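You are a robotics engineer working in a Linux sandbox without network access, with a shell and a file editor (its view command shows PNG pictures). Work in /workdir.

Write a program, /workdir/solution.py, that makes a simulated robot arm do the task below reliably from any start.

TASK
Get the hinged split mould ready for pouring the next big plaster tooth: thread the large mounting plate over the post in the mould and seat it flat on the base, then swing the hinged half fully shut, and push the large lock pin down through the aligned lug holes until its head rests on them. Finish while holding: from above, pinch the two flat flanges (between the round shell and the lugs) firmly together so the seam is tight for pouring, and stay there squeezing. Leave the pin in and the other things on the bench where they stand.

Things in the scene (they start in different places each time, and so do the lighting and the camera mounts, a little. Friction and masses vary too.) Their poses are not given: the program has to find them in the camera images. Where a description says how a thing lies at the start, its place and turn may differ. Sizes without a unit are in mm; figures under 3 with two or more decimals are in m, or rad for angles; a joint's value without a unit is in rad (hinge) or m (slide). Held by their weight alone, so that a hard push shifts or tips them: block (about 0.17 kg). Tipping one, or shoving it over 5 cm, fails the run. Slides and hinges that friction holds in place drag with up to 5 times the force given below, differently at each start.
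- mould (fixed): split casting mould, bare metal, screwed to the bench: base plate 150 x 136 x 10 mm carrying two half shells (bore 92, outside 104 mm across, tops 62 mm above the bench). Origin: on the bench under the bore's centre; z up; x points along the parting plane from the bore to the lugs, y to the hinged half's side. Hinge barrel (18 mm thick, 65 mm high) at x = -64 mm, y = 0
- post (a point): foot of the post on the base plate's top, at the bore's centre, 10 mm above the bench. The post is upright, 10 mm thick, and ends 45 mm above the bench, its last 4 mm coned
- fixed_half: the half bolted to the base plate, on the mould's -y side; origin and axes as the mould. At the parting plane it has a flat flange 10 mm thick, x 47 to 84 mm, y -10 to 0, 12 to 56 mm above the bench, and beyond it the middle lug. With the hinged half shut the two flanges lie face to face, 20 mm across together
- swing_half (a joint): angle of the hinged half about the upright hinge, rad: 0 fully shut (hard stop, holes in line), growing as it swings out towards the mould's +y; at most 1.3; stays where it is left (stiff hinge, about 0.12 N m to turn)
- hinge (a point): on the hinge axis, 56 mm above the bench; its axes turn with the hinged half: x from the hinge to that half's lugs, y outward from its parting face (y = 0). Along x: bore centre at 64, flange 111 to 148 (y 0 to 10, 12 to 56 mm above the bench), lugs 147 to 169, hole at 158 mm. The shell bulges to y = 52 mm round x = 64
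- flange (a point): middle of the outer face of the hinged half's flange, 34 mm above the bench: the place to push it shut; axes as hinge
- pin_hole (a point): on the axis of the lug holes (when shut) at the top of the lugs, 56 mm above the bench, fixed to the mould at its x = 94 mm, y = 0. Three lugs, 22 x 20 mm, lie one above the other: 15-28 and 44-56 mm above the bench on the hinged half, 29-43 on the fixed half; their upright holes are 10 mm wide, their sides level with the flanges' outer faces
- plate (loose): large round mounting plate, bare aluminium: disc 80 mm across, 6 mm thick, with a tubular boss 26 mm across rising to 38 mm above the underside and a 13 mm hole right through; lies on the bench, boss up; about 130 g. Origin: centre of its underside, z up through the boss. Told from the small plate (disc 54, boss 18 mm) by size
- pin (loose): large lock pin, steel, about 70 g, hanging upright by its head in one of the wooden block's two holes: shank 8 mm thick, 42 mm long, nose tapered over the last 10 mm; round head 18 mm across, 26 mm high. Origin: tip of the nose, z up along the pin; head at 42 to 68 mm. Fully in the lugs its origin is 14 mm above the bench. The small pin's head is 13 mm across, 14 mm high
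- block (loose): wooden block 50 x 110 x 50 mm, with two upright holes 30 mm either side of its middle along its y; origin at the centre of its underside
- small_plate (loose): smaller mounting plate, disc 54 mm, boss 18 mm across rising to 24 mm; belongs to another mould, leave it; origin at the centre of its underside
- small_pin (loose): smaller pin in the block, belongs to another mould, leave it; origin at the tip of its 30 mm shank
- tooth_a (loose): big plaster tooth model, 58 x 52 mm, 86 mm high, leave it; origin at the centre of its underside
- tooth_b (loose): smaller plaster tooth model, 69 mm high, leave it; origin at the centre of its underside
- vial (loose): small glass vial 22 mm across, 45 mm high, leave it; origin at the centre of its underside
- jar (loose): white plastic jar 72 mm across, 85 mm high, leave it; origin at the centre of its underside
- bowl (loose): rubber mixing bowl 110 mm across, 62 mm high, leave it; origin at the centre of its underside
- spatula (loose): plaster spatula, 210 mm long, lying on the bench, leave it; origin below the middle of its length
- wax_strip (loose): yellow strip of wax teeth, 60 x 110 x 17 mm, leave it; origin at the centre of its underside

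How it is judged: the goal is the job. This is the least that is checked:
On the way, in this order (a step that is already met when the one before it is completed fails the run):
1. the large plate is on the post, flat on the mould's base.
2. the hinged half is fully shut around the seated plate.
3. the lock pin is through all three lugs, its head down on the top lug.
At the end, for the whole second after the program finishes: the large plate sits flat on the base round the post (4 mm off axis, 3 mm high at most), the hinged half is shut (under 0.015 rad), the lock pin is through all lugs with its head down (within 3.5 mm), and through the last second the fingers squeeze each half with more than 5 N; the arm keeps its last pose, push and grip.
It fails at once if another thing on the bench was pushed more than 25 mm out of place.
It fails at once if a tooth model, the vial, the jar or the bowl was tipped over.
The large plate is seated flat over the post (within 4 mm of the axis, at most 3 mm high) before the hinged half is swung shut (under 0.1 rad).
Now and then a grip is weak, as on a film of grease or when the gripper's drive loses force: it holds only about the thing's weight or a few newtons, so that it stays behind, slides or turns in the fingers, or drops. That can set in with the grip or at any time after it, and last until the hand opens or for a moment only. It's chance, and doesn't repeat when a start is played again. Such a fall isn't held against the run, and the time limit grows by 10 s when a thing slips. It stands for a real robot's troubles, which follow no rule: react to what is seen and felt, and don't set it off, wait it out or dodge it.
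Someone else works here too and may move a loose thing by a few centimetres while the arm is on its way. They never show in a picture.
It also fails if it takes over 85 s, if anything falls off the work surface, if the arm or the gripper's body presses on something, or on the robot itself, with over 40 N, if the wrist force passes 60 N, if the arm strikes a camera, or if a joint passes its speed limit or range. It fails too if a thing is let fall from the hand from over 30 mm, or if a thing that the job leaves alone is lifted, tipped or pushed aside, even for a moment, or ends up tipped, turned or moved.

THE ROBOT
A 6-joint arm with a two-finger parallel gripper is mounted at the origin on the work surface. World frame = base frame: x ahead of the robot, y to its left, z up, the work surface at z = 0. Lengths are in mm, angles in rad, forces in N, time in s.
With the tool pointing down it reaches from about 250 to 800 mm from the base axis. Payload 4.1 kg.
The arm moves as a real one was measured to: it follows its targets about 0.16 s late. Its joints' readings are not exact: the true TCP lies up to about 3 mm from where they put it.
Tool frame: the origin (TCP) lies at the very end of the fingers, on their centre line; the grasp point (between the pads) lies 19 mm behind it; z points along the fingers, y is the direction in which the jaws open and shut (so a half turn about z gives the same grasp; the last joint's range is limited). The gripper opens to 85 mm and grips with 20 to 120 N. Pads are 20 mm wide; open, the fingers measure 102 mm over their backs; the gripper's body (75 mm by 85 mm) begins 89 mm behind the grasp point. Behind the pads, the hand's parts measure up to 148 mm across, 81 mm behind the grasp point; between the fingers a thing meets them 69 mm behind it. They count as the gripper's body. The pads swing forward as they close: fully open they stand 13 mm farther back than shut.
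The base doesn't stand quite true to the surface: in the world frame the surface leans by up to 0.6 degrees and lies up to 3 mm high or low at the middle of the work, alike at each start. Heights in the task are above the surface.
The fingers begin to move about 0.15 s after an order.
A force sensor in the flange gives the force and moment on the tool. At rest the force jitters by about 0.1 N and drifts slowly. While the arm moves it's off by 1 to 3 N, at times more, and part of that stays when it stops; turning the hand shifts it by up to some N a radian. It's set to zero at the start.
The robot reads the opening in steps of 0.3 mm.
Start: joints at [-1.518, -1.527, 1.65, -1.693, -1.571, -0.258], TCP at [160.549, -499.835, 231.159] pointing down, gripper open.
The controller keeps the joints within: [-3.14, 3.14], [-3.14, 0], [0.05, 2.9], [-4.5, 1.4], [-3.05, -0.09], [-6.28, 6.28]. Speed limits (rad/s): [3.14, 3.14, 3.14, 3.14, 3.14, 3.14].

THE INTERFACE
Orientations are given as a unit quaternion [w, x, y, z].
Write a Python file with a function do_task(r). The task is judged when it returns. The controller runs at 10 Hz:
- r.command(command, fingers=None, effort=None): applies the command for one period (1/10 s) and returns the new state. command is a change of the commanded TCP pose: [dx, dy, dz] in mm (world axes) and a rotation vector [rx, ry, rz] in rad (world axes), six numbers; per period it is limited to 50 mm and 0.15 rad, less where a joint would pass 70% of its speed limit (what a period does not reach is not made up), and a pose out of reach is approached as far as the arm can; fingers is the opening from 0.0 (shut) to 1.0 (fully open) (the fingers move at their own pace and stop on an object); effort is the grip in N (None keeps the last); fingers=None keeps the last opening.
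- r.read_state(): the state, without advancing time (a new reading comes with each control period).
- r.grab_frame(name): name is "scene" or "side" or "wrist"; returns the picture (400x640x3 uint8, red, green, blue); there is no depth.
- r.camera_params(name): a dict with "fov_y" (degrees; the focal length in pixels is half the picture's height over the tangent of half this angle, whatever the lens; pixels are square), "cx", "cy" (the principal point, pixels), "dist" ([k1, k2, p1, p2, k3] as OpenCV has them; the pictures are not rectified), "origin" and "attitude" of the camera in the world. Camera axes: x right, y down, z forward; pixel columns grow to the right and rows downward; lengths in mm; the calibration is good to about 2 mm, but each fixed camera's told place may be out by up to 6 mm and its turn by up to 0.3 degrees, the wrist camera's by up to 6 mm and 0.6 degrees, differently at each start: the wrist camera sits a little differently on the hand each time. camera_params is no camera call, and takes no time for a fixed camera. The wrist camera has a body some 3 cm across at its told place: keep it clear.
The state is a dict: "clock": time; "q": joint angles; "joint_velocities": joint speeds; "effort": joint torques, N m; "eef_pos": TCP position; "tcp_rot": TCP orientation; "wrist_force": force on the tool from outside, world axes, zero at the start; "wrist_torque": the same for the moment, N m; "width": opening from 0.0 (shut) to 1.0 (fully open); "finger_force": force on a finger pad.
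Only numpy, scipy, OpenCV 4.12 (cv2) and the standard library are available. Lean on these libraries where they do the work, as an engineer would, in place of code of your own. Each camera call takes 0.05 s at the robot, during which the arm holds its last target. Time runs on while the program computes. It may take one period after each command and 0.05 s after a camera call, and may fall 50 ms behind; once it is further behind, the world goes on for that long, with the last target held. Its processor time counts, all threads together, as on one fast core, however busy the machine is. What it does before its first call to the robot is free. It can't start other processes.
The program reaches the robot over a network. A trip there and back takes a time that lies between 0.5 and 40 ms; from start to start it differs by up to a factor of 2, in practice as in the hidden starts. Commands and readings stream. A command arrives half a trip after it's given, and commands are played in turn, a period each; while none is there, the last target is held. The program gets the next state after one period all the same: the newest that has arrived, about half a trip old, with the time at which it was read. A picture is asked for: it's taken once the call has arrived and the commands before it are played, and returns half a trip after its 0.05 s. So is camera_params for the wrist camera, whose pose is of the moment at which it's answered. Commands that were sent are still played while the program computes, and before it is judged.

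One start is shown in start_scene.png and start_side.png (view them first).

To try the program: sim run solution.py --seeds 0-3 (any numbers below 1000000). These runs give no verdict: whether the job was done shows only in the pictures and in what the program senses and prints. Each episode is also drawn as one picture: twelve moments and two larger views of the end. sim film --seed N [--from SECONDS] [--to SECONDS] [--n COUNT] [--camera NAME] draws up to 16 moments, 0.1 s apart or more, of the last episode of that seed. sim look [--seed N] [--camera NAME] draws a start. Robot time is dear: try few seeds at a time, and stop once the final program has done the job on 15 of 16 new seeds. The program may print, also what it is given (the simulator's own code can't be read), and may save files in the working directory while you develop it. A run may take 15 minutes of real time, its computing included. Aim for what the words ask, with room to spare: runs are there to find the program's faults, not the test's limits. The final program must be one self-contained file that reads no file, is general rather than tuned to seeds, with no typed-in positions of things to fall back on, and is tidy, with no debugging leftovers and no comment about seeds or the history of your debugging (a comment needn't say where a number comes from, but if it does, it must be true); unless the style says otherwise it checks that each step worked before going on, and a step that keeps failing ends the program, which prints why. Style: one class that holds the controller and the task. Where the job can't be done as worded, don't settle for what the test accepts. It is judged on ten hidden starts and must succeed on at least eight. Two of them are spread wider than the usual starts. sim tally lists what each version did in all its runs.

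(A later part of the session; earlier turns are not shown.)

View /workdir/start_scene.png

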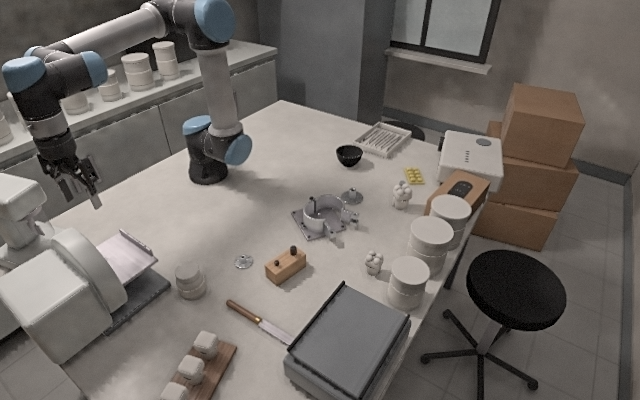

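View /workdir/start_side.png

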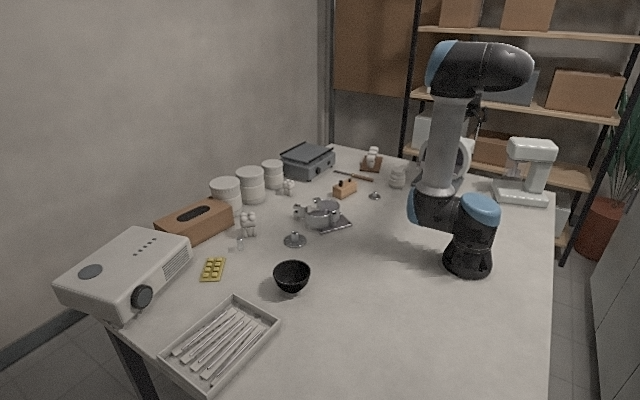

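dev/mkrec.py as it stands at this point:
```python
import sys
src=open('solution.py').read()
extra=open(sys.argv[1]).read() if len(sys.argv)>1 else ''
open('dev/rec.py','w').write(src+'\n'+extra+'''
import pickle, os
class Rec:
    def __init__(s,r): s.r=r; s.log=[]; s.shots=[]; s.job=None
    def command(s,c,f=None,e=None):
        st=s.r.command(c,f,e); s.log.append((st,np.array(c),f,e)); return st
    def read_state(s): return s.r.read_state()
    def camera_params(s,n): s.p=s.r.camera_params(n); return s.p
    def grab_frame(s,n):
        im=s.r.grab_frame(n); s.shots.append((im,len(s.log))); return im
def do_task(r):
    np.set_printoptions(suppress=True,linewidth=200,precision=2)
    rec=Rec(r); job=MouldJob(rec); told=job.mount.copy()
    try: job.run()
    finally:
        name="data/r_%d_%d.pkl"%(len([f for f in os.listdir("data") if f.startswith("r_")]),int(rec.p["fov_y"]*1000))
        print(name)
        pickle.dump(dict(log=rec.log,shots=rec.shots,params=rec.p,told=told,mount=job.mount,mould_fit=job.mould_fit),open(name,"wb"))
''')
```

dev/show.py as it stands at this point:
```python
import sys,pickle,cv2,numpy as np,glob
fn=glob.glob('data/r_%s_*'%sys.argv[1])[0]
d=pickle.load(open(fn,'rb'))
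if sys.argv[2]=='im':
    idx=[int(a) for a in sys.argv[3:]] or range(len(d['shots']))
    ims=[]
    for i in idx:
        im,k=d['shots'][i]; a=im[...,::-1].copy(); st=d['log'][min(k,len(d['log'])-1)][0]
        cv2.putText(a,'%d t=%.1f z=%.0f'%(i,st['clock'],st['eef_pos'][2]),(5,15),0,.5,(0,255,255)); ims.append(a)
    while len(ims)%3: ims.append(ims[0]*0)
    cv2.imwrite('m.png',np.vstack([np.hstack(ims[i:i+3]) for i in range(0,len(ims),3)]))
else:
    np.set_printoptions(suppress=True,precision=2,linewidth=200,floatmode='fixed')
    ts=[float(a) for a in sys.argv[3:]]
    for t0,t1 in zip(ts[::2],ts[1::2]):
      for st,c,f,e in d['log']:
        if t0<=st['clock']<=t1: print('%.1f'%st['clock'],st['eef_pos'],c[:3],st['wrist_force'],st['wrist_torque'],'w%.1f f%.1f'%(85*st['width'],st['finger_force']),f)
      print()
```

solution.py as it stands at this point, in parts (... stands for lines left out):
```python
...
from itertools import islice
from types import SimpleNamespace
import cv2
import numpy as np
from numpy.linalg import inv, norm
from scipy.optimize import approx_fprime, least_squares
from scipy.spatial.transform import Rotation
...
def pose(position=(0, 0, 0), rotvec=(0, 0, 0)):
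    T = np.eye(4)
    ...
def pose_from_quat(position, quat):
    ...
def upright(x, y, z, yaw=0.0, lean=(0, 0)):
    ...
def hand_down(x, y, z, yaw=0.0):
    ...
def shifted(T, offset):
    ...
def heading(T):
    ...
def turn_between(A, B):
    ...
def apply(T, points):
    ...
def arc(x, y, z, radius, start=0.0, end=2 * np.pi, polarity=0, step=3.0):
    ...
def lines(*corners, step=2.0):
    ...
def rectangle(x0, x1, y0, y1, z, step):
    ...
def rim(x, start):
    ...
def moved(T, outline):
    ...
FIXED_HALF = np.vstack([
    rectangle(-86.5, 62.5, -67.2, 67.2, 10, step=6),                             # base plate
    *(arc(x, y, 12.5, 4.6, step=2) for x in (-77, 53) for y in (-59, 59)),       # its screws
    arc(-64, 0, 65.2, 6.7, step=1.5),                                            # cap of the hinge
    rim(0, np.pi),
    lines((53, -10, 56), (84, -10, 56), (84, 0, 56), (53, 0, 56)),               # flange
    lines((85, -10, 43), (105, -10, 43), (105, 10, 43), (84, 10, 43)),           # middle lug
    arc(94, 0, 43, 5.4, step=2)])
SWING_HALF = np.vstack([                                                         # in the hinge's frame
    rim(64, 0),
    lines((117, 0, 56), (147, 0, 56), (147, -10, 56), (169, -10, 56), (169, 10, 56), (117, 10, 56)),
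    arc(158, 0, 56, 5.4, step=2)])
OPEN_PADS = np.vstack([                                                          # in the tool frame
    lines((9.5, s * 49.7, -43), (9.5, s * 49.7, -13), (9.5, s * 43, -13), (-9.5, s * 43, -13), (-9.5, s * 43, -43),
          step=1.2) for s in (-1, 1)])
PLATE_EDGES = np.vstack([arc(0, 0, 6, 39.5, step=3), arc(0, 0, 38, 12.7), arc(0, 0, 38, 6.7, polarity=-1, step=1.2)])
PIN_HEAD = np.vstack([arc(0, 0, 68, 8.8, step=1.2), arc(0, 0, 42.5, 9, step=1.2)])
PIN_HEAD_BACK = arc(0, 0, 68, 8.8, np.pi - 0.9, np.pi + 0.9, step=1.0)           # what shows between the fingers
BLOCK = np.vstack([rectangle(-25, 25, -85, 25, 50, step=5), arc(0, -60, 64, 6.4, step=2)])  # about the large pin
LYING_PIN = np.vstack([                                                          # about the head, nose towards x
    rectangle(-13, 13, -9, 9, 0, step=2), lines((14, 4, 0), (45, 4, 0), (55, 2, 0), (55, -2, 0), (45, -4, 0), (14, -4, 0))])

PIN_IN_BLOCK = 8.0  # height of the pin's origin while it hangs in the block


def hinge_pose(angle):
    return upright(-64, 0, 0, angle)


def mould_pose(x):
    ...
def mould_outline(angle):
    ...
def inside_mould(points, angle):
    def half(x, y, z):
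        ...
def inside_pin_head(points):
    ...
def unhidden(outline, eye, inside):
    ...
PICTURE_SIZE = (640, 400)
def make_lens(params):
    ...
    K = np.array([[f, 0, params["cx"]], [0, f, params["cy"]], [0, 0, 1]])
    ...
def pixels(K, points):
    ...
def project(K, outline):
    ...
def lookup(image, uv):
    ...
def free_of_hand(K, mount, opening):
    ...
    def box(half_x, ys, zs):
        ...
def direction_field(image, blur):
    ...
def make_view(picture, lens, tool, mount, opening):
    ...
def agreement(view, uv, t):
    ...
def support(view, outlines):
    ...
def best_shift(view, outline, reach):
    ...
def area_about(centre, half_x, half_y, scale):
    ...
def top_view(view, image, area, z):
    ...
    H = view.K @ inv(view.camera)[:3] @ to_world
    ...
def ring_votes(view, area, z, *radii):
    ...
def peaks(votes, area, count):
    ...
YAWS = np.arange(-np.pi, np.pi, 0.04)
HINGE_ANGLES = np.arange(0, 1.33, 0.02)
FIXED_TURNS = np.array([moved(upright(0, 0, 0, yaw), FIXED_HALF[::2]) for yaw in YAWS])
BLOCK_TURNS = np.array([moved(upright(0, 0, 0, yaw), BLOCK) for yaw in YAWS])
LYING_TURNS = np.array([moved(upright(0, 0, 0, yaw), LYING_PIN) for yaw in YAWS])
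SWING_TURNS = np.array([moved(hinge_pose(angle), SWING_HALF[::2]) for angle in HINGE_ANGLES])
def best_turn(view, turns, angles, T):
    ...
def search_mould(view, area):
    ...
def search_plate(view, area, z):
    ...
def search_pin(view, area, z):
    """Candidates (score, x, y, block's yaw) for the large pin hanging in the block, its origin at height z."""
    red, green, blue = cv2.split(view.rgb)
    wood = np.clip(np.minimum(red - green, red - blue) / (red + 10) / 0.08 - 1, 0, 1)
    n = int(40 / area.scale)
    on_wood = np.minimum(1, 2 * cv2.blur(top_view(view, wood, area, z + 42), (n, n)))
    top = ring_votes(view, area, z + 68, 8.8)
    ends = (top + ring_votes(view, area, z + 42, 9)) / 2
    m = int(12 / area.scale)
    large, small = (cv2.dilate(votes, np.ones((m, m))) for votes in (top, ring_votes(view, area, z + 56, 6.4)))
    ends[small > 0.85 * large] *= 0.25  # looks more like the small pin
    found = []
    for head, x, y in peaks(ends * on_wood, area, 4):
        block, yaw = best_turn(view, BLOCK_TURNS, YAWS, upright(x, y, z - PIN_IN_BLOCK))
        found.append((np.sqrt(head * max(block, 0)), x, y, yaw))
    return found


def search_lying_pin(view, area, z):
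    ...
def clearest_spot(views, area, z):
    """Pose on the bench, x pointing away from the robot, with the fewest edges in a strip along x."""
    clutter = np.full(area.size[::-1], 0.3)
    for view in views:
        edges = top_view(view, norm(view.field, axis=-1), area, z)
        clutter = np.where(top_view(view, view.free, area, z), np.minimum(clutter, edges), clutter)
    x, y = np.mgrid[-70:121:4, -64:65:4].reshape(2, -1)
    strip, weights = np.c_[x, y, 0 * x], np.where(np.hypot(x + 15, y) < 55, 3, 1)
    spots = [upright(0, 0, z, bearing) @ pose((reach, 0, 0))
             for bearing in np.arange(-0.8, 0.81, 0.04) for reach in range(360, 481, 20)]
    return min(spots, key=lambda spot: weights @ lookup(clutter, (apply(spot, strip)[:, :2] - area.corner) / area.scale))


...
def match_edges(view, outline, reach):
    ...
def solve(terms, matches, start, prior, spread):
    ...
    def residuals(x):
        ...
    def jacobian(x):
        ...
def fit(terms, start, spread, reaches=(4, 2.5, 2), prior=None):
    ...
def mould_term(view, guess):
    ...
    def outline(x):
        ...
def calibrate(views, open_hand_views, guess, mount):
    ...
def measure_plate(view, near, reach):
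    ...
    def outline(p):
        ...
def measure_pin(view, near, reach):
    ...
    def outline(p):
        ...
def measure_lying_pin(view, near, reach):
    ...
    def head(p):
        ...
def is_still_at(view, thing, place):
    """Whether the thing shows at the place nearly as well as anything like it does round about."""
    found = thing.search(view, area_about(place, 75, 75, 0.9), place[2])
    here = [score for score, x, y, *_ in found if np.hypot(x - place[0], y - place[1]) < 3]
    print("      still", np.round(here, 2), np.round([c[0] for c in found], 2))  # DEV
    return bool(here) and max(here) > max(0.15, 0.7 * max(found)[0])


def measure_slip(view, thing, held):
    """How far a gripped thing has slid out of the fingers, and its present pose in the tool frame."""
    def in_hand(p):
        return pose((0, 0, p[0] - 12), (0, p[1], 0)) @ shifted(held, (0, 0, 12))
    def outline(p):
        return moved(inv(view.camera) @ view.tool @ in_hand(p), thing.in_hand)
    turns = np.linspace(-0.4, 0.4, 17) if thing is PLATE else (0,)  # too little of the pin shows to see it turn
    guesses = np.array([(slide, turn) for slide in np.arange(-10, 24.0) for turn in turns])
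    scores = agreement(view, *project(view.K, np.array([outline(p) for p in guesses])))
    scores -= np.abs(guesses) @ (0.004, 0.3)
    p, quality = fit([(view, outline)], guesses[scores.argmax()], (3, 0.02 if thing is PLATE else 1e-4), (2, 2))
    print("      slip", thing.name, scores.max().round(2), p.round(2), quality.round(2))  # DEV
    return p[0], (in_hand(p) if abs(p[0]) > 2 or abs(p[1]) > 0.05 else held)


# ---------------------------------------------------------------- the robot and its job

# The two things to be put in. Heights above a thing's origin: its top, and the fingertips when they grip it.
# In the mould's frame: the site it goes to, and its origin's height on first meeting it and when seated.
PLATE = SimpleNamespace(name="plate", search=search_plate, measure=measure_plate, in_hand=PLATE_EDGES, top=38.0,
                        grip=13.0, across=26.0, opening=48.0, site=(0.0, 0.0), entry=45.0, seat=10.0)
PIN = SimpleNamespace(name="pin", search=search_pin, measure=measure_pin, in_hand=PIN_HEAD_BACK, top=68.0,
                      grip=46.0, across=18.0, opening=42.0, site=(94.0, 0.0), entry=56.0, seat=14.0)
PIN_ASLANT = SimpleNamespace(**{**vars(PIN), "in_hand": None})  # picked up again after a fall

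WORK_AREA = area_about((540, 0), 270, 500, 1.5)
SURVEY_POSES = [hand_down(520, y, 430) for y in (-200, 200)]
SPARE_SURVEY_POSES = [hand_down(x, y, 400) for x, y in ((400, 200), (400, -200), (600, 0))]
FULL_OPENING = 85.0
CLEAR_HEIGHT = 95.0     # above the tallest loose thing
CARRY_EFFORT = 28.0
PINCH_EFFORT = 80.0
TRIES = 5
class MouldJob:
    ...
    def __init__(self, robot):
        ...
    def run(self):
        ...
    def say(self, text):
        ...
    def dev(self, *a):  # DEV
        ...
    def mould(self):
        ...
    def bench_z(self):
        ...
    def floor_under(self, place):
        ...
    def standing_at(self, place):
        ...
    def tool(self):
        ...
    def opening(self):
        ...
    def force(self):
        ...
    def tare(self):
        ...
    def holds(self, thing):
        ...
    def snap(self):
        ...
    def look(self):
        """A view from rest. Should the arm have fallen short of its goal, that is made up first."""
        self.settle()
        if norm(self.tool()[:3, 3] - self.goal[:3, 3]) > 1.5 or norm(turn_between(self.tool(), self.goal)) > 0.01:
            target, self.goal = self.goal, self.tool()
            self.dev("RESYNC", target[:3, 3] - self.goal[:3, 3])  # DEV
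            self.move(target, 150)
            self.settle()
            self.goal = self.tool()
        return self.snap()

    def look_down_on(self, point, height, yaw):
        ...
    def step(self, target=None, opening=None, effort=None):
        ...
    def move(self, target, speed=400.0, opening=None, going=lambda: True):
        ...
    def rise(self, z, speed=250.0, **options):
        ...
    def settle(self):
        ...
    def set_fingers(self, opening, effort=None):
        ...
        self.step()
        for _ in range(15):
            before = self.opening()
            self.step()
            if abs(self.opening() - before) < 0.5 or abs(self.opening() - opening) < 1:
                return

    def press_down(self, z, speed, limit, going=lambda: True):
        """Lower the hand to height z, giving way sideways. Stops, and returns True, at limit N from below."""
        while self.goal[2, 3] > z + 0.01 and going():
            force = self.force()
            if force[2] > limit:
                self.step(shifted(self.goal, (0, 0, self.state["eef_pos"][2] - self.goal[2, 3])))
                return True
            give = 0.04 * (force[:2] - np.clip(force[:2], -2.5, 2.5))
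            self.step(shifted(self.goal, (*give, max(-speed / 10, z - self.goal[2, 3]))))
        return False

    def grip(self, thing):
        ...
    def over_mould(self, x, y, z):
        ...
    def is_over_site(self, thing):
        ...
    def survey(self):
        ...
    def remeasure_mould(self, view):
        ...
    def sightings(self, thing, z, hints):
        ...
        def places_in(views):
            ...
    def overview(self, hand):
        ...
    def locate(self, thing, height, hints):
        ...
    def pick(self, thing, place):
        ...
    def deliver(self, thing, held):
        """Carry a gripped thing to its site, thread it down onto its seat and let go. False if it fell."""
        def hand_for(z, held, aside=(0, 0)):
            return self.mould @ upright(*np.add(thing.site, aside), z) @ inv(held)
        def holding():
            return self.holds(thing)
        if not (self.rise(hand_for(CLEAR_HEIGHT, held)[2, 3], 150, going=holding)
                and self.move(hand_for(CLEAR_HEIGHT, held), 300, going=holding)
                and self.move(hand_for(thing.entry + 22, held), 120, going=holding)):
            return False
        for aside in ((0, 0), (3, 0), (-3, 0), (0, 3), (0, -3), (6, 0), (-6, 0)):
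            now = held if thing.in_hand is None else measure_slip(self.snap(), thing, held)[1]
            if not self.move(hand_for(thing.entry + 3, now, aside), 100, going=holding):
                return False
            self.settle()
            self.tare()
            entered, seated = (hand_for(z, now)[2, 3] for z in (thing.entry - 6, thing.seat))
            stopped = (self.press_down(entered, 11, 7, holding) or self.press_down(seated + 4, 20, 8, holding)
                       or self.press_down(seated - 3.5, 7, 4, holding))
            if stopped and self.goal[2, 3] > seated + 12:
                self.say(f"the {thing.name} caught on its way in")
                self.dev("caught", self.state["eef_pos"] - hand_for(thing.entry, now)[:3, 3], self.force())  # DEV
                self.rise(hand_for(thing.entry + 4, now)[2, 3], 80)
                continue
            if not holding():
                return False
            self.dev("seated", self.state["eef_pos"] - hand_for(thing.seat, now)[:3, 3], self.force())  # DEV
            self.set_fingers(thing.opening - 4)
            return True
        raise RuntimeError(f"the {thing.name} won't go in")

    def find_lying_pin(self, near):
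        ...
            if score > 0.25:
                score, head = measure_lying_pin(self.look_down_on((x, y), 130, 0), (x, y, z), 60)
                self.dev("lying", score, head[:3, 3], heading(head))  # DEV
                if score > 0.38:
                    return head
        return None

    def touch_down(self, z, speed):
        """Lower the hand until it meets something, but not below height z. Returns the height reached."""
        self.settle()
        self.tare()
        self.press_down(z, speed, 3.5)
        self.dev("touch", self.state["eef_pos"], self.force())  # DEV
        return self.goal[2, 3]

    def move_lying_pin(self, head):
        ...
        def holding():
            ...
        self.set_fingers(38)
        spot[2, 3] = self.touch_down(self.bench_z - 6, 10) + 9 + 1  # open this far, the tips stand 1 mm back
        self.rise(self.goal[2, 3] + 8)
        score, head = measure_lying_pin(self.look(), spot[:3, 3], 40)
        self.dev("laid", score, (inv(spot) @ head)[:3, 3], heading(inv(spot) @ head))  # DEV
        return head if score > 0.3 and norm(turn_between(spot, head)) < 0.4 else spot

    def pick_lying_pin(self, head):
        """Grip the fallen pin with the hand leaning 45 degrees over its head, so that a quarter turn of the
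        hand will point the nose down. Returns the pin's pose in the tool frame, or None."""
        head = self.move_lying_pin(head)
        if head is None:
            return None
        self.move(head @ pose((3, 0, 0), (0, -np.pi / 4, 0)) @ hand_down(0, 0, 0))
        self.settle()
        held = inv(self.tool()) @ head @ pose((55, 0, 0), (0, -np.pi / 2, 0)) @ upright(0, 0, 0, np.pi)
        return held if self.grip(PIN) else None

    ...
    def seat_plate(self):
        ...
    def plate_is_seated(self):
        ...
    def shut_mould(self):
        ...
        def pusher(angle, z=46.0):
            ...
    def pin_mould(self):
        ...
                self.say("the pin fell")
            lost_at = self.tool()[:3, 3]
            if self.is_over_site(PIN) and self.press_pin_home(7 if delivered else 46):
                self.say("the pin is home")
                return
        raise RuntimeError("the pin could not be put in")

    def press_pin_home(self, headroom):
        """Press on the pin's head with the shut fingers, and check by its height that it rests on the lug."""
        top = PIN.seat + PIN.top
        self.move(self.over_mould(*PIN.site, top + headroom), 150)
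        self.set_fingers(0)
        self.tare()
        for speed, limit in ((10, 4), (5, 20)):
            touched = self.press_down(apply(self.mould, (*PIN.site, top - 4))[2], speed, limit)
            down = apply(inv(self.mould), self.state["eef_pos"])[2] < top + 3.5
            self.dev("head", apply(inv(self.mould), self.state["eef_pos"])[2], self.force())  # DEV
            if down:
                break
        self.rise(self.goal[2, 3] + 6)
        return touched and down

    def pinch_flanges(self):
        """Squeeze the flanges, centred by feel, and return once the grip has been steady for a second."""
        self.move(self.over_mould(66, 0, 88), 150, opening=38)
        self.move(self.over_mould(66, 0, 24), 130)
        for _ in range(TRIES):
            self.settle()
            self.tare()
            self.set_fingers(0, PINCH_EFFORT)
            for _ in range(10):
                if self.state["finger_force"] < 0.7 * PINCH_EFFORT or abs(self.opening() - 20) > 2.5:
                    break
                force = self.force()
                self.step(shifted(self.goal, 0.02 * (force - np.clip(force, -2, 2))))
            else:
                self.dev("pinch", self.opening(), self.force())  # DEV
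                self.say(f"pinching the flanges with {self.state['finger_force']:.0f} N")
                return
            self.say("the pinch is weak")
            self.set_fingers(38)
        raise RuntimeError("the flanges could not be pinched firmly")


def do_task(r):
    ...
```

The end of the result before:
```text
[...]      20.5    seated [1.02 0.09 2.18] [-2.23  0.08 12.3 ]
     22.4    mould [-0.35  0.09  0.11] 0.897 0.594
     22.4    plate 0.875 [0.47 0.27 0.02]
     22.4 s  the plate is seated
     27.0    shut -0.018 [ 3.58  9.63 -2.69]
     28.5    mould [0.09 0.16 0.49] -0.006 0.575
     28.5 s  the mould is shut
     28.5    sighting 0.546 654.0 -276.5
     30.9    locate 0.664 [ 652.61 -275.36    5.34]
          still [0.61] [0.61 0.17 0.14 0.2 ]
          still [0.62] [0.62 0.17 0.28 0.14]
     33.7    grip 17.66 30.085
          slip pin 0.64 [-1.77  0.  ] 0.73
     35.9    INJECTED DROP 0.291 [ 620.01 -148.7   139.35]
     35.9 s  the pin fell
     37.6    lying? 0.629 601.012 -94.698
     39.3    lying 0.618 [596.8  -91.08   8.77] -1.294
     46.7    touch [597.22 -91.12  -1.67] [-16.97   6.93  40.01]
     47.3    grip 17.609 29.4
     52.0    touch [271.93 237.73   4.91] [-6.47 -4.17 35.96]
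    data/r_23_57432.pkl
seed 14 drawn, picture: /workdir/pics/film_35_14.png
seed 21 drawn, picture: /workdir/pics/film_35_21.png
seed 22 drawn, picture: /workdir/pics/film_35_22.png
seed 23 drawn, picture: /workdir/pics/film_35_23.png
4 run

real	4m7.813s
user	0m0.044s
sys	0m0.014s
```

```bash
cd /workdir; python3 - <<'E'
s=open('solution.py').read()
def rep(a,b):
    global s
    assert s.count(a)==1,(s.count(a),a)
    s=s.replace(a,b)
def between(a,b,new):
    global s
    i=s.index(a);j=s.index(b,i); s=s[:i]+new+s[j:]
between('    def press_down','    def grip(','''    def press_down(self, *legs, limit=4.0, going=lambda: True):
        """Lower the hand through legs (height, speed), giving way sideways, until it feels limit N from below.
        Then it backs off a little. Returns the height of that contact, or None if there was none."""
        self.settle()
        self.tare()
        for z, speed in legs:
            while self.goal[2, 3] > z + 0.01 and going():
                give = 0.04 * (self.force()[:2] - np.clip(self.force()[:2], -2.5, 2.5))
                self.step(shifted(self.goal, (*give, max(-speed / 10, z - self.goal[2, 3]))))
                if self.force()[2] > limit + speed / 5:  # the sensor is the less exact, the faster the arm moves
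                    contact = self.state["eef_pos"][2]
                    self.dev("contact", self.state["eef_pos"], self.force())  # DEV
                    self.step(shifted(self.goal, (0, 0, contact + speed / 7 - self.goal[2, 3])))
                    return contact
        return None

''')
rep('limit=4.0','limit=3.0')
between('            self.settle()\n            self.tare()\n            entered','                self.say(f"the {thing.name} caught','''            entered, seated = (hand_for(z, now)[2, 3] for z in (thing.entry - 6, thing.seat))
            contact = self.press_down((entered, 11), (seated + 4.5, 18), (seated - 3.5, 7), limit=4, going=holding)
            if contact is not None and contact > seated + 12:
''')
between('    def touch_down','    def pick_lying_pin','''    def touch_bench(self, speed, approach=()):
        """Lower the hand until it meets something, and return the height at which it did."""
        contact = self.press_down(*approach, (self.floor_under(self.goal[:3, 3]) - 7, speed))
        if contact is None:
            raise RuntimeError("the bench is not where it should be")
        return contact

    def move_lying_pin(self, head):
        """Lay the fallen pin on a clear spot, nose towards the robot. Returns its head's pose there, or None."""
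        def holding():
            return self.holds(PIN)
        floor = self.floor_under(head[:3, 3])
        self.move(head @ hand_down(0, 0, CLEAR_HEIGHT), opening=32)
        self.move(head @ hand_down(0, 0, 58), 200)
        height = self.touch_bench(8, approach=[(floor + 15, 18)]) - floor
        if height > 16:
            raise RuntimeError("the fallen pin lies where the fingers can't get round it")
        self.rise(floor + height + 2)
        spot = clearest_spot(self.overviews, WORK_AREA, self.bench_z) @ upright(0, 0, 0, np.pi)
        spot[2, 3] = self.floor_under(spot[:3, 3])
        if not (self.grip(PIN) and self.rise(CLEAR_HEIGHT, 200, going=holding)
                and self.move(spot @ hand_down(0, 0, CLEAR_HEIGHT), going=holding)
                and self.move(spot @ hand_down(0, 0, height + 10), 170, going=holding)):
            return None
        self.touch_bench(7)
        if not holding():
            return None
        self.set_fingers(32)
        spot[2, 3] = self.touch_bench(5) + 0.5 + 9  # open this far, the fingertips stand 0.5 mm back
        return spot

''')
rep('pose((3, 0, 0), (0, -np.pi / 4, 0))','pose((2, 0, 0), (0, -np.pi / 4, 0))')
rep('range(360, 481, 20)','range(400, 501, 20)')
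between('    def press_pin_home','    def pinch_flanges','''    def press_pin_home(self, headroom):
        """Press on the pin's head with the shut fingers, and check by its height that it rests on the lug."""
        top = PIN.seat + PIN.top
        self.move(self.over_mould(*PIN.site, top + headroom), 150)
        self.set_fingers(0)
        z = apply(self.mould, (*PIN.site, top))[2]
        contact = self.press_down((z + 7, 14), (z - 4, 7), limit=5)
        if contact is not None and contact > z + 3.5:
            contact = self.press_down((z - 4, 6), limit=20)
        self.dev("head", (contact or 0) - z)  # DEV
        self.rise(self.goal[2, 3] + 6)
        return contact is not None and contact < z + 3.5

''')
open('solution.py','w').write(s)
E
python3 dev/mkrec.py dev/inj1.py; time sim run dev/rec.py --seeds 21,23,24,25 | grep -vE "still|slip |sighting|calibrated| mould \["
```

```text
seed 21: ran (77.4 s, 0.51 s of it while the program computed)
  peaks (forces smoothed over 0.04 s; joint_speed as a share of its limit): {'wrist_N': 26.77, 'joint_speed': 0.66}
  printed:
     10.4    locate 0.795 [479.19 217.76  -1.4 ]
     13.5    grip 25.995 28.842
     21.4    contact [481.34 -75.58  20.85] [-1.56  1.01  5.44]
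     21.4    seated [ 0.74 -0.12 -0.83] [-1.94  1.5   8.26]
     23.2    plate 0.835 [ 0.21  0.57 -0.15]
     23.2 s  the plate is seated
     27.7    shut -0.018 [ 5.16  6.35 -2.9 ]
     29.2 s  the mould is shut
     30.8    locate 0.627 [ 661.3  -200.14    4.91]
     33.6    grip 17.659 30.07
     35.7    INJECTED DROP 0.56 [ 577.63 -135.04  139.44]
     35.7 s  the pin fell
     40.9    head -80.147
     43.1    lying? 0.574 530.465 -254.542
     44.9    lying 0.616 [ 530.41 -253.59    8.22] 2.185
     53.4    contact [ 530.48 -253.68   -1.52] [-6.3   6.27 19.58]
     54.1    grip 17.338 29.668
     58.8    contact [ 289.94 -275.59    2.9 ] [-2.14  1.48  8.09]
     60.1    contact [ 289.92 -275.67    0.85] [-4.15  6.58 17.55]
     62.0    grip 17.021 29.319
     69.7    contact [ 562.55 -123.98   67.74] [-2.62  0.11  6.55]
     69.8    seated [ 0.86 -0.37  2.55] [-3.97  0.14  8.69]
     72.8    contact [ 562.14 -123.7    81.31] [-0.77 -0.3   6.61]
     72.9    head 1.165
     73.1 s  the pin is home
     76.1    pinch 20.275 [-0.07 -2.87 -0.44]
     76.1 s  pinching the flanges with 80 N
    data/r_30_57432.pkl
seed 23: ran (68.36 s, 0.63 s of it while the program computed)
  peaks (forces smoothed over 0.04 s; joint_speed as a share of its limit): {'wrist_N': 29.46, 'joint_speed': 0.5}; upsets: ['plate was moved 27 mm at 9.1 s']
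  printed:
     10.3    locate 0.854 [ 455.06 -164.96    0.55]
     13.5    grip 25.995 28.84
     20.6    contact [477.41  72.42  24.42] [-2.17  0.06  8.66]
     20.7    seated [1.13 0.07 2.17] [-3.31  0.15 13.19]
     22.5    plate 0.873 [0.39 0.28 0.03]
     22.5 s  the plate is seated
     27.1    shut -0.018 [ 3.5   9.27 -2.7 ]
     28.7 s  the mould is shut
     31.0    locate 0.663 [ 652.51 -275.33    5.4 ]
     33.9    grip 17.66 30.081
     36.1    INJECTED DROP 0.303 [ 619.95 -148.66  139.35]
     36.1 s  the pin fell
     37.8    lying? 0.631 600.947 -94.658
     39.4    lying 0.632 [596.75 -91.31   8.77] -1.29
     46.8    contact [596.84 -91.33  -1.38] [-4.16  2.08 12.09]
     47.5    grip 17.61 29.426
     52.9    contact [311.46 251.63   4.6 ] [-2.05 -1.22 16.65]
     54.2    contact [311.09 251.57   2.63] [-7.42 -3.29 18.  ]
     56.1    grip 17.249 28.476
     61.1    contact [569.47  44.29 112.1 ] [0.55 0.17 7.98]
     61.2 s  the pin caught on its way in
     61.2    caught [ 1.97 -0.24  4.69] [ 0.44 -0.03  8.7 ]
     62.0    contact [572.27  43.31 111.98] [-0.01  0.45  7.57]
     62.1 s  the pin caught on its way in
     62.1    caught [ 4.77 -1.23  4.56] [0.24 0.31 7.89]
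     63.0    contact [566.62  45.28 112.14] [-0.88  1.31  8.29]
     63.1 s  the pin caught on its way in
     63.1    caught [-0.88  0.76  4.74] [-0.54  1.22  8.29]
     63.9    contact [570.24  46.79 111.95] [0.06 0.06 8.51]
     64.0 s  the pin caught on its way in
     64.0    caught [2.74 2.26 4.54] [0.38 0.49 9.48]
     64.9    contact [568.58  41.66 112.06] [-0.23 -0.46  7.6 ]
     65.0 s  the pin caught on its way in
     65.0    caught [ 1.07 -2.88  4.63] [-0.43 -0.37  8.37]
     65.9    contact [574.87  42.16 111.52] [ 0.48 -0.75  8.27]
     66.0 s  the pin caught on its way in
     66.0    caught [ 7.36 -2.37  4.05] [ 0.57 -0.8   8.43]
     66.9    contact [563.64  46.27 111.91] [-1.65 -0.54  8.41]
     67.0 s  the pin caught on its way in
     67.0    caught [-3.87  1.72  4.49] [-1.01  0.4   9.39]
     67.0 s  gave up: the pin won't go in
    data/r_28_57432.pkl
seed 24: ran (72.03 s, 0.63 s of it while the program computed)
  peaks (forces smoothed over 0.04 s; joint_speed as a share of its limit): {'wrist_N': 30.78, 'joint_speed': 0.65}; upsets: ['plate was moved 35 mm at 9.3 s']
  printed:
     10.6    locate 0.815 [470.97 376.53  -0.21]
     13.8    grip 26.605 29.228
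     22.0    contact [555.66  -2.24  20.92] [-3.11  0.45  9.73]
     22.1    seated [ 0.81 -0.21 -0.48] [-3.12  0.74 11.78]
     23.8    plate 0.855 [ 0.94 -0.04 -0.03]
     23.8 s  the plate is seated
     28.2    shut -0.018 [ 2.92  7.17 -1.49]
     29.7 s  the mould is shut
     31.4    locate 0.675 [ 571.2  -210.29    5.63]
     34.2    grip 17.655 30.025
     36.2    INJECTED DROP 0.194 [ 601.57 -137.99  138.15]
     36.2 s  the pin fell
     37.9    lying? 0.558 621.404 -87.324
     39.5    lying 0.564 [619.84 -87.65   7.08] -1.985
     47.6    contact [619.92 -87.69  -1.53] [-3.67  1.47  9.09]
     48.3    grip 17.342 29.715
     53.4    contact [375.03 140.95   2.58] [-1.62 -1.37 15.93]
     54.5    contact [374.45 140.94   1.63] [-8.69 -1.78 21.97]
     56.4    grip 17.024 29.352
     64.3    contact [644.07 -34.21  66.27] [-1.56 -0.69  6.63]
     64.4    seated [ 0.97 -0.25  2.11] [-1.44  0.21  8.19]
     67.4    contact [643.7  -34.1   80.74] [-2.32  0.44 10.74]
     67.5    head 1.61
     67.7 s  the pin is home
     70.7    pinch 20.275 [-0.71 -1.92  1.44]
     70.7 s  pinching the flanges with 80 N
    data/r_29_57432.pkl
seed 25: ran (69.13 s, 0.55 s of it while the program computed)
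  peaks (forces smoothed over 0.04 s; joint_speed as a share of its limit): {'wrist_N': 24.71, 'joint_speed': 0.6}
  printed:
      9.7    locate 0.772 [584.93 216.59  -2.08]
     12.9    grip 26.038 29.412
     20.2    contact [524.72  45.35  21.09] [-1.59  0.17 11.89]
     20.3    seated [ 1.33 -0.24 -0.36] [-1.63  0.24 12.98]
     22.1    plate 0.826 [ 1.03 -0.6   0.12]
     22.1 s  the plate is seated
     25.5    shut -0.013 [-3.33  6.48  2.98]
     26.9 s  the mould is shut
     28.9    locate 0.7 [ 635.11 -197.73    3.69]
     31.9    grip 17.96 30.214
     34.3    INJECTED DROP 0.626 [621.93  -4.23 137.81]
     34.3 s  the pin fell
     36.0    lying? 0.48 629.434 39.606
     37.6    lying 0.525 [622.79  43.29   7.34] -1.487
     45.0    contact [622.94  43.28  -1.16] [-5.22  0.24 13.74]
     45.7    grip 17.903 29.447
     50.6    contact [364.72 208.8    6.5 ] [-1.22  1.3   8.41]
     52.4    contact [364.55 208.73   1.97] [-6.5  -2.37 16.23]
     54.3    grip 17.053 29.748
     61.5    contact [616.18  69.33  71.09] [-7.83  1.37 13.74]
     61.6    seated [1.49 0.28 7.25] [-9.41  1.91 15.52]
     64.5    contact [615.81  69.    81.31] [-2.39  0.22 11.99]
     64.6    head 2.547
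     64.8 s  the pin is home
     67.8    pinch 20.275 [-0.1   2.54  1.15]
     67.8 s  pinching the flanges with 80 N
    data/r_27_57432.pkl
seed 21 drawn, picture: /workdir/pics/film_39_21.png
seed 23 drawn, picture: /workdir/pics/film_39_23.png
seed 24 drawn, picture: /workdir/pics/film_39_24.png
seed 25 drawn, picture: /workdir/pics/film_39_25.png
4 run

real	3m42.938s
user	0m0.059s
sys	0m0.015s
```

```bash
cd /workdir; sim film --seed 23 --from 52.8 --to 61.2 --n 12 --camera wrist; python3 dev/show.py 28 log 52.7 57 | cut -c1-140
```

```text
picture: /workdir/pics/part_2_23.png
52.7 [310.98 251.51   5.58] [ 0.00  0.00 -0.70] [-2.44 -5.12  0.12] [ 0.01 -0.02 -0.18] w15.4 f29.3 None
52.8 [311.05 251.53   4.93] [ 0.00  0.00 -0.70] [-2.60 -5.16  2.89] [ 0.01 -0.09 -0.17] w15.4 f29.5 None
52.9 [311.46 251.63   4.60] [ 0.00  0.00 -0.70] [-4.87 -6.82 16.31] [-0.52  0.81 -0.18] w15.4 f30.4 None
53.0 [311.89 251.75   4.48] [0.00 0.00 2.55] [-6.09 -7.22 21.92] [-0.69  1.06 -0.18] w15.4 f30.8 None
53.1 [311.47 251.65   4.93] [0.00 0.00 0.00] [-1.60 -5.18  1.71] [ 0.04 -0.08 -0.17] w15.4 f29.4 0.3764705882352941
53.2 [311.04 251.53   5.29] [0.00 0.00 0.00] [-2.24 -5.57 -0.05] [ 0.05  0.03 -0.16] w18.9 f1.3 None
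53.3 [311.05 251.53   5.52] [0.00 0.00 0.00] [-1.99 -5.15  0.45] [ 0.01 -0.01 -0.16] w31.7 f0.0 None
53.4 [311.03 251.52   5.58] [0.00 0.00 0.00] [-1.70 -5.21  0.10] [ 0.01 -0.01 -0.16] w32.0 f0.0 None
53.5 [311.03 251.52   5.57] [ 0.00  0.00 -0.50] [-2.08 -5.40  0.11] [ 0.03 -0.01 -0.15] w32.0 f0.0 None
53.6 [311.04 251.52   5.33] [ 0.00  0.00 -0.50] [-1.90 -5.41 -0.24] [ 0.03 -0.00 -0.16] w32.0 f0.0 None
53.7 [311.03 251.52   4.90] [ 0.00  0.00 -0.50] [-2.01 -5.27 -0.01] [ 0.03 -0.01 -0.16] w32.0 f0.0 None
53.8 [311.03 251.51   4.42] [ 0.00  0.00 -0.50] [-2.44 -5.75 -0.11] [ 0.02 -0.01 -0.17] w32.0 f0.0 None
53.9 [311.02 251.52   3.93] [ 0.00  0.00 -0.50] [-2.41 -5.46  0.15] [ 0.00 -0.01 -0.18] w32.0 f0.0 None
54.0 [311.03 251.52   3.43] [ 0.00  0.00 -0.50] [-2.46 -5.27 -0.17] [ 0.03  0.00 -0.17] w32.0 f0.0 None
54.1 [311.03 251.52   2.93] [ 0.00  0.00 -0.50] [-1.80 -5.34 -0.40] [ 0.05  0.01 -0.15] w32.0 f0.0 None
54.2 [311.09 251.57   2.63] [ 0.00  0.00 -0.50] [-9.12 -8.50 18.10] [-0.79  2.41 -0.02] w32.0 f9.2 None
54.3 [311.15 251.62   2.58] [0.00 0.00 1.75] [-13.22 -10.87  27.56] [-1.39  3.80  0.08] w32.0 f13.9 None
54.4 [311.00 251.50   2.84] [-0.04 -0.04  0.25] [-2.27 -5.50 -0.28] [-0.06  0.05 -0.15] w32.0 f0.1 None
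54.5 [310.83 251.41   3.19] [-0.12 -0.10  0.67] [-2.51 -5.28 -0.73] [ 0.02  0.05 -0.16] w32.0 f0.0 None
54.6 [310.74 251.32   3.67] [-0.17 -0.14  0.98] [-2.75 -6.62  1.08] [ 0.02 -0.02 -0.19] w32.0 f0.0 None
54.7 [310.74 251.26   4.31] [-0.21 -0.17  1.19] [-2.59 -7.00 -0.15] [ 0.14 -0.10 -0.18] w32.0 f0.0 None
54.8 [310.70 251.18   5.18] [-0.23 -0.19  1.30] [-2.64 -6.85 -0.68] [ 0.25 -0.24 -0.18] w32.0 f0.0 None
54.9 [310.57 251.07   6.29] [-0.23 -0.19  1.30] [-3.21 -5.56  0.54] [ 0.34 -0.42 -0.19] w32.0 f0.0 None
55.0 [310.36 250.91   7.53] [-0.21 -0.17  1.19] [-3.71 -5.57  0.43] [ 0.49 -0.55 -0.21] w32.0 f0.0 None
55.1 [310.10 250.73   8.79] [-0.17 -0.14  0.98] [-3.16 -4.47  0.62] [ 0.58 -0.72 -0.23] w32.0 f0.0 None
55.2 [309.87 250.56   9.95] [-0.12 -0.10  0.67] [-2.02 -6.10  1.02] [ 0.69 -0.86 -0.22] w32.0 f0.0 None
55.3 [309.71 250.43  10.85] [-0.04 -0.04  0.25] [-2.47 -5.39 -0.84] [ 0.78 -0.93 -0.21] w32.0 f0.0 None
55.4 [309.60 250.35  11.41] [0.00 0.00 0.00] [-2.28 -5.07  0.06] [ 0.81 -0.98 -0.21] w32.0 f0.0 None
55.5 [309.54 250.30  11.79] [0.00 0.00 0.00] [-2.58 -5.68  0.02] [ 0.79 -0.97 -0.21] w32.0 f0.0 None
55.6 [309.48 250.27  11.97] [0.00 0.00 0.00] [-2.74 -5.77  0.07] [ 0.78 -0.97 -0.22] w32.0 f0.0 None
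55.7 [309.47 250.26  12.07] [0.00 0.00 0.00] [-2.54 -5.80  0.31] [ 0.77 -0.96 -0.21] w32.0 f0.0 None
55.8 [309.47 250.26  12.12] [0.00 0.00 0.00] [-2.65 -5.67  0.23] [ 0.78 -0.97 -0.22] w32.0 f0.0 0.0
55.9 [309.48 250.26  12.13] [0.00 0.00 0.00] [-2.77 -5.87  0.46] [ 0.79 -0.95 -0.22] w28.5 f0.0 None
56.0 [309.47 250.25  12.18] [0.00 0.00 0.00] [-2.67 -5.89  3.33] [ 0.39 -0.41 -0.25] w15.1 f28.8 None
56.1 [309.47 250.25  12.23] [0.00 0.00 0.00] [-2.85 -5.50  1.93] [ 0.53 -0.61 -0.25] w15.1 f28.5 None
56.2 [309.43 250.23  12.31] [0.00 0.00 1.71] [-3.01 -5.71  0.28] [ 0.72 -0.86 -0.22] w15.1 f28.3 None
56.3 [309.43 250.24  13.21] [0.00 0.00 4.81] [-2.96 -5.90 -0.51] [ 0.89 -1.09 -0.22] w15.1 f28.3 None
56.4 [309.41 250.23  16.34] [0.00 0.00 7.43] [-2.83 -4.81 -0.30] [ 0.89 -1.09 -0.20] w15.1 f28.3 None
56.5 [309.42 250.24  22.03] [0.00 0.00 9.57] [-2.75 -6.09 -1.32] [ 0.90 -1.08 -0.20] w15.1 f28.3 None
56.6 [309.46 250.26  30.07] [ 0.00  0.00 11.24] [-2.31 -7.07 -0.97] [ 0.89 -1.08 -0.24] w15.1 f28.3 None
56.7 [309.50 250.28  40.06] [ 0.00  0.00 12.43] [-1.52 -5.79  0.05] [ 0.87 -1.08 -0.22] w15.1 f28.3 None
56.8 [309.55 250.30  51.55] [ 0.00  0.00 13.15] [-2.97 -5.95 -0.23] [ 0.88 -1.07 -0.23] w15.1 f28.3 None
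56.9 [309.58 250.32  64.06] [ 0.00  0.00 13.39] [-1.79 -5.95 -1.40] [ 0.89 -1.05 -0.20] w15.1 f28.3 None
```

View /workdir/pics/part_2_23.png

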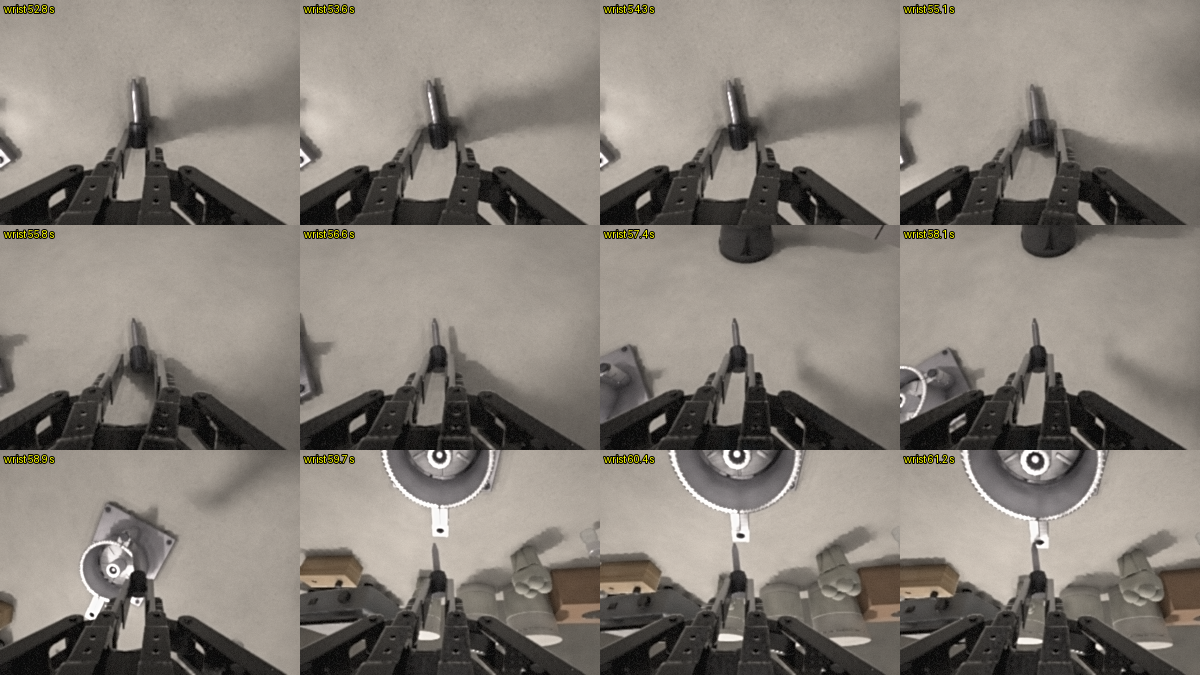

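```bash
cd /workdir; python3 - <<'E'
s=open('solution.py').read()
def rep(a,b):
    global s
    assert s.count(a)==1,(s.count(a),a)
    s=s.replace(a,b)
def between(a,b,new):
    global s
    i=s.index(a);j=s.index(b,i); s=s[:i]+new+s[j:]
between('def measure_slip','# ---------------------------------------------------------------- the robot','''def measure_slip(view, thing, held):
    """How far a gripped thing has slid out along its axis, and its present pose in the tool frame."""
    middle = (thing.grip + thing.top) / 2
    def in_hand(p):
        return held @ pose((0, 0, middle - p[0]), p[1] * np.array(thing.pivot)) @ pose((0, 0, -middle))
    def outline(p):
        return moved(inv(view.camera) @ view.tool @ in_hand(p), thing.in_hand)
    turns = np.arange(-10, 11) * thing.least_turn if any(thing.pivot) else (0,)
    guesses = np.array([(slide, turn) for slide in np.arange(-10, 24.0) for turn in turns])
    scores = agreement(view, *project(view.K, np.array([outline(p) for p in guesses])))
    scores -= np.abs(guesses) @ (0.004, 0.3)
    p, quality = fit([(view, outline)], guesses[scores.argmax()], (3, 0.02), (2, 2))
    print("      slip", thing.name, scores.max().round(2), p.round(2), quality.round(2))  # DEV
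    return p[0], (in_hand(p) if abs(p[0]) > 2 or abs(p[1]) > thing.least_turn else held)


''')
between('PLATE = SimpleNamespace','WORK_AREA =','''# In the hand: the edges that show, the axis about which it can be seen to turn, and the least turn that tells.
PLATE = SimpleNamespace(name="plate", search=search_plate, measure=measure_plate, across=26.0, opening=48.0,
                        top=38.0, grip=13.0, site=(0.0, 0.0), entry=45.0, seat=10.0,
                        in_hand=PLATE_EDGES, pivot=(0, 1, 0), least_turn=0.05)
PIN = SimpleNamespace(name="pin", search=search_pin, measure=measure_pin, across=18.0, opening=42.0,
                      top=68.0, grip=46.0, site=(94.0, 0.0), entry=56.0, seat=14.0,
                      in_hand=PIN_HEAD_BACK, pivot=(0, 0, 0), least_turn=0.02)
PIN_ASLANT = SimpleNamespace(**{**vars(PIN), "in_hand": PIN_SHANK, "pivot": (1, 0, 0)})  # regripped after a fall

''')
rep('now = held if thing.in_hand is None else measure_slip(self.snap(), thing, held)[1]','_, now = measure_slip(self.snap(), thing, held)')
between('LYING_PIN = ','PIN_IN_BLOCK','''PIN_SHANK = lines((0, 4, 41), (0, 4, 10), (0, 2, 0), (0, -2, 0), (0, -4, 10), (0, -4, 41))
PIN_FROM_HEAD = pose((55, 0, 0), (0, -np.pi / 2, 0)) @ upright(0, 0, 0, np.pi)   # lying, its nose towards x
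LYING_PIN = np.vstack([rectangle(-13, 13, -9, 9, 0, step=2), moved(PIN_FROM_HEAD, PIN_SHANK)])
''')
rep('head @ pose((55, 0, 0), (0, -np.pi / 2, 0)) @ upright(0, 0, 0, np.pi)\n        return held','head @ PIN_FROM_HEAD\n        return held')
open('solution.py','w').write(s)
E
python3 dev/mkrec.py dev/inj1.py; time sim run dev/rec.py --seeds 23,25,26,27 | grep -vE "still|slip plate|sighting|calibrated| mould \["
```

```text
seed 23: ran (71.82 s, 0.63 s of it while the program computed)
  peaks (forces smoothed over 0.04 s; joint_speed as a share of its limit): {'wrist_N': 28.47, 'joint_speed': 0.67}; upsets: ['plate was moved 27 mm at 9.1 s']
  printed:
     10.3    locate 0.855 [ 455.06 -164.93    0.42]
     13.5    grip 25.995 28.841
     20.6    contact [477.31  72.42  24.32] [-1.66  0.08  6.96]
     20.7    seated [1.04 0.07 2.08] [-2.75 -0.01 11.35]
     22.5    plate 0.874 [0.35 0.24 0.04]
     22.5 s  the plate is seated
     27.0    shut -0.013 [ 1.93  5.75 -2.34]
     28.6 s  the mould is shut
     30.9    locate 0.656 [ 652.61 -275.31    5.19]
     33.8    grip 17.661 30.097
          slip pin 0.63 [-1.85  0.  ] 0.73
     36.0    INJECTED DROP 0.322 [ 620.01 -148.68  139.32]
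     36.0 s  the pin fell
     37.7    lying? 0.622 601.008 -93.177
     39.3    lying 0.611 [597.01 -89.91   8.73] -1.299
     46.7    contact [597.12 -89.93  -1.4 ] [-5.52  1.5  13.56]
     47.4    grip 17.607 29.383
     52.8    contact [311.38 251.61   4.63] [-2.6  -1.26 15.26]
     54.1    contact [311.09 251.57   2.64] [-6.36 -3.29 16.72]
     56.0    grip 17.243 28.397
          slip pin 0.72 [ 4.74 -0.15] 0.73
     64.1    contact [567.97  44.29  73.12] [-4.2  -0.78  5.85]
     64.2    seated [ 1.16 -0.03  3.14] [-5.57 -0.94  8.66]
     67.2    contact [567.6   44.4   81.77] [-1.95  0.63  8.77]
     67.3    head 1.592
     67.5 s  the pin is home
     70.5    pinch 20.275 [ 0.85 -2.43 -0.97]
     70.5 s  pinching the flanges with 80 N
    data/r_33_57432.pkl
seed 25: ran (69.99 s, 0.55 s of it while the program computed)
  peaks (forces smoothed over 0.04 s; joint_speed as a share of its limit): {'wrist_N': 16.21, 'joint_speed': 0.61}
  printed:
      9.6    locate 0.773 [584.91 216.62  -2.09]
     12.9    grip 26.039 29.424
     20.2    contact [524.71  45.35  21.09] [-1.5   0.39 11.09]
     20.3    seated [ 1.32 -0.24 -0.37] [-1.03  0.47 12.72]
     22.1    plate 0.824 [ 1.06 -0.6   0.12]
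     22.1 s  the plate is seated
     25.5    shut -0.013 [-3.64  7.    3.46]
     26.9 s  the mould is shut
     28.9    locate 0.698 [ 635.11 -197.74    3.69]
     31.9    grip 17.96 30.213
          slip pin 0.74 [-2.57  0.  ] 0.82
     34.3    INJECTED DROP 0.594 [621.92  -4.17 137.79]
     34.3 s  the pin fell
     36.0    lying? 0.57 643.416 39.332
     37.6    lying 0.563 [644.45  38.43   7.33] -1.57
     45.1    contact [644.45  38.43  -1.27] [-0.25 -0.4   5.43]
     45.8    grip 17.344 29.745
     50.4    contact [364.55 208.71   8.75] [-0.7   0.32  5.15]
     52.6    contact [364.51 208.7    2.06] [-2.47 -0.24  7.55]
     54.5    grip 17.026 29.38
          slip pin 0.5 [-1.96  0.  ] 0.46
     62.5    contact [615.89  69.41  65.54] [-6.12  2.22  8.58]
     62.6    seated [1.07 0.25 1.74] [-7.98  2.39 10.89]
     65.4    contact [615.49  69.1   81.46] [-1.59 -0.57  6.52]
     65.5    head 2.72
     65.7 s  the pin is home
     68.7    pinch 20.275 [0.22 2.58 0.87]
     68.7 s  pinching the flanges with 80 N
    data/r_32_57432.pkl
seed 26: ran (74.18 s, 0.53 s of it while the program computed)
  peaks (forces smoothed over 0.04 s; joint_speed as a share of its limit): {'wrist_N': 34.8, 'joint_speed': 0.6}
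  printed:
     10.3    locate 0.688 [ 403.26 -161.47   -2.38]
     13.5    grip 25.409 28.773
     21.4    contact [629.9    6.52  19.16] [-1.86  0.14  6.41]
     21.5    seated [ 0.45 -0.16 -1.36] [-1.54 -0.07  8.  ]
     23.3    plate 0.861 [ 0.55 -0.26 -0.  ]
     23.3 s  the plate is seated
     28.1    shut -0.018 [-4.17  5.55  3.48]
     29.6 s  the mould is shut
     31.5    locate 0.67 [ 646.08 -184.16    5.43]
     34.4    grip 17.66 30.091
          slip pin 0.74 [0.74 0.  ] 0.85
     36.4    INJECTED DROP 0.174 [ 669.18 -113.95  138.78]
     36.4 s  the pin fell
     38.0    lying? 0.546 699.848 -66.287
     39.7    lying 0.556 [703.77 -69.06   6.93] -1.97
     47.8    contact [703.79 -69.07  -2.24] [-0.58  0.33  5.48]
     48.5    grip 17.604 29.338
     53.9    contact [ 289.95 -275.56    3.2 ] [-0.66  0.3   5.38]
     55.3    contact [ 289.93 -275.7     0.8 ] [-5.22  9.91 23.65]
     57.2    grip 17.308 29.268
          slip pin 0.75 [0.99 0.04] 0.75
     66.3    contact [718.6   38.31  66.43] [-1.36 -0.77  5.95]
     66.4    seated [ 0.62 -0.13  0.65] [-1.36 -0.36  7.06]
     69.6    contact [718.47  38.43  80.25] [-2.02  0.32 10.35]
     69.7    head 0.494
     69.9 s  the pin is home
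     72.9    pinch 19.985 [ 0.17 -2.73  2.04]
     72.9 s  pinching the flanges with 81 N
    data/r_34_57432.pkl
seed 27: ran (44.2 s, 0.51 s of it while the program computed)
  peaks (forces smoothed over 0.04 s; joint_speed as a share of its limit): {'wrist_N': 16.64, 'joint_speed': 0.4}; upsets: ['plate was moved 32 mm at 9.1 s']
  printed:
     10.5    locate 0.643 [ 371.99 -248.43    0.78]
     13.6    grip 26.312 29.189
     21.1    contact [554.81  -3.06  23.06] [-2.82  0.52 10.56]
     21.1    seated [1.07 0.05 2.43] [-2.66  0.71 11.72]
     22.9    plate 0.795 [ 0.4  -0.2   0.02]
     22.9 s  the plate is seated
     27.9    shut -0.018 [-1.21  9.29  1.25]
     29.4 s  the mould is shut
     31.1    locate 0.641 [ 629.92 -168.03    5.14]
     33.9    grip 17.661 30.096
          slip pin 0.5 [4.66 0.  ] 0.54
     36.0    INJECTED DROP 0.391 [642.14 -60.72 137.66]
     36.0 s  the pin fell
     37.6    lying? 0.538 701.139 -68.386
     39.3    lying 0.46 [698.96 -68.68   6.98] -1.717
     42.8    contact [699.08 -68.71  57.19] [-2.79  1.11  9.73]
     42.9 s  gave up: the fallen pin lies where the fingers can't get round it
    data/r_31_57432.pkl
seed 23 drawn, picture: /workdir/pics/film_43_23.png
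seed 25 drawn, picture: /workdir/pics/film_43_25.png
seed 26 drawn, picture: /workdir/pics/film_43_26.png
seed 27 drawn, picture: /workdir/pics/film_43_27.png
4 run

real	3m35.743s
user	0m0.054s
sys	0m0.017s
```

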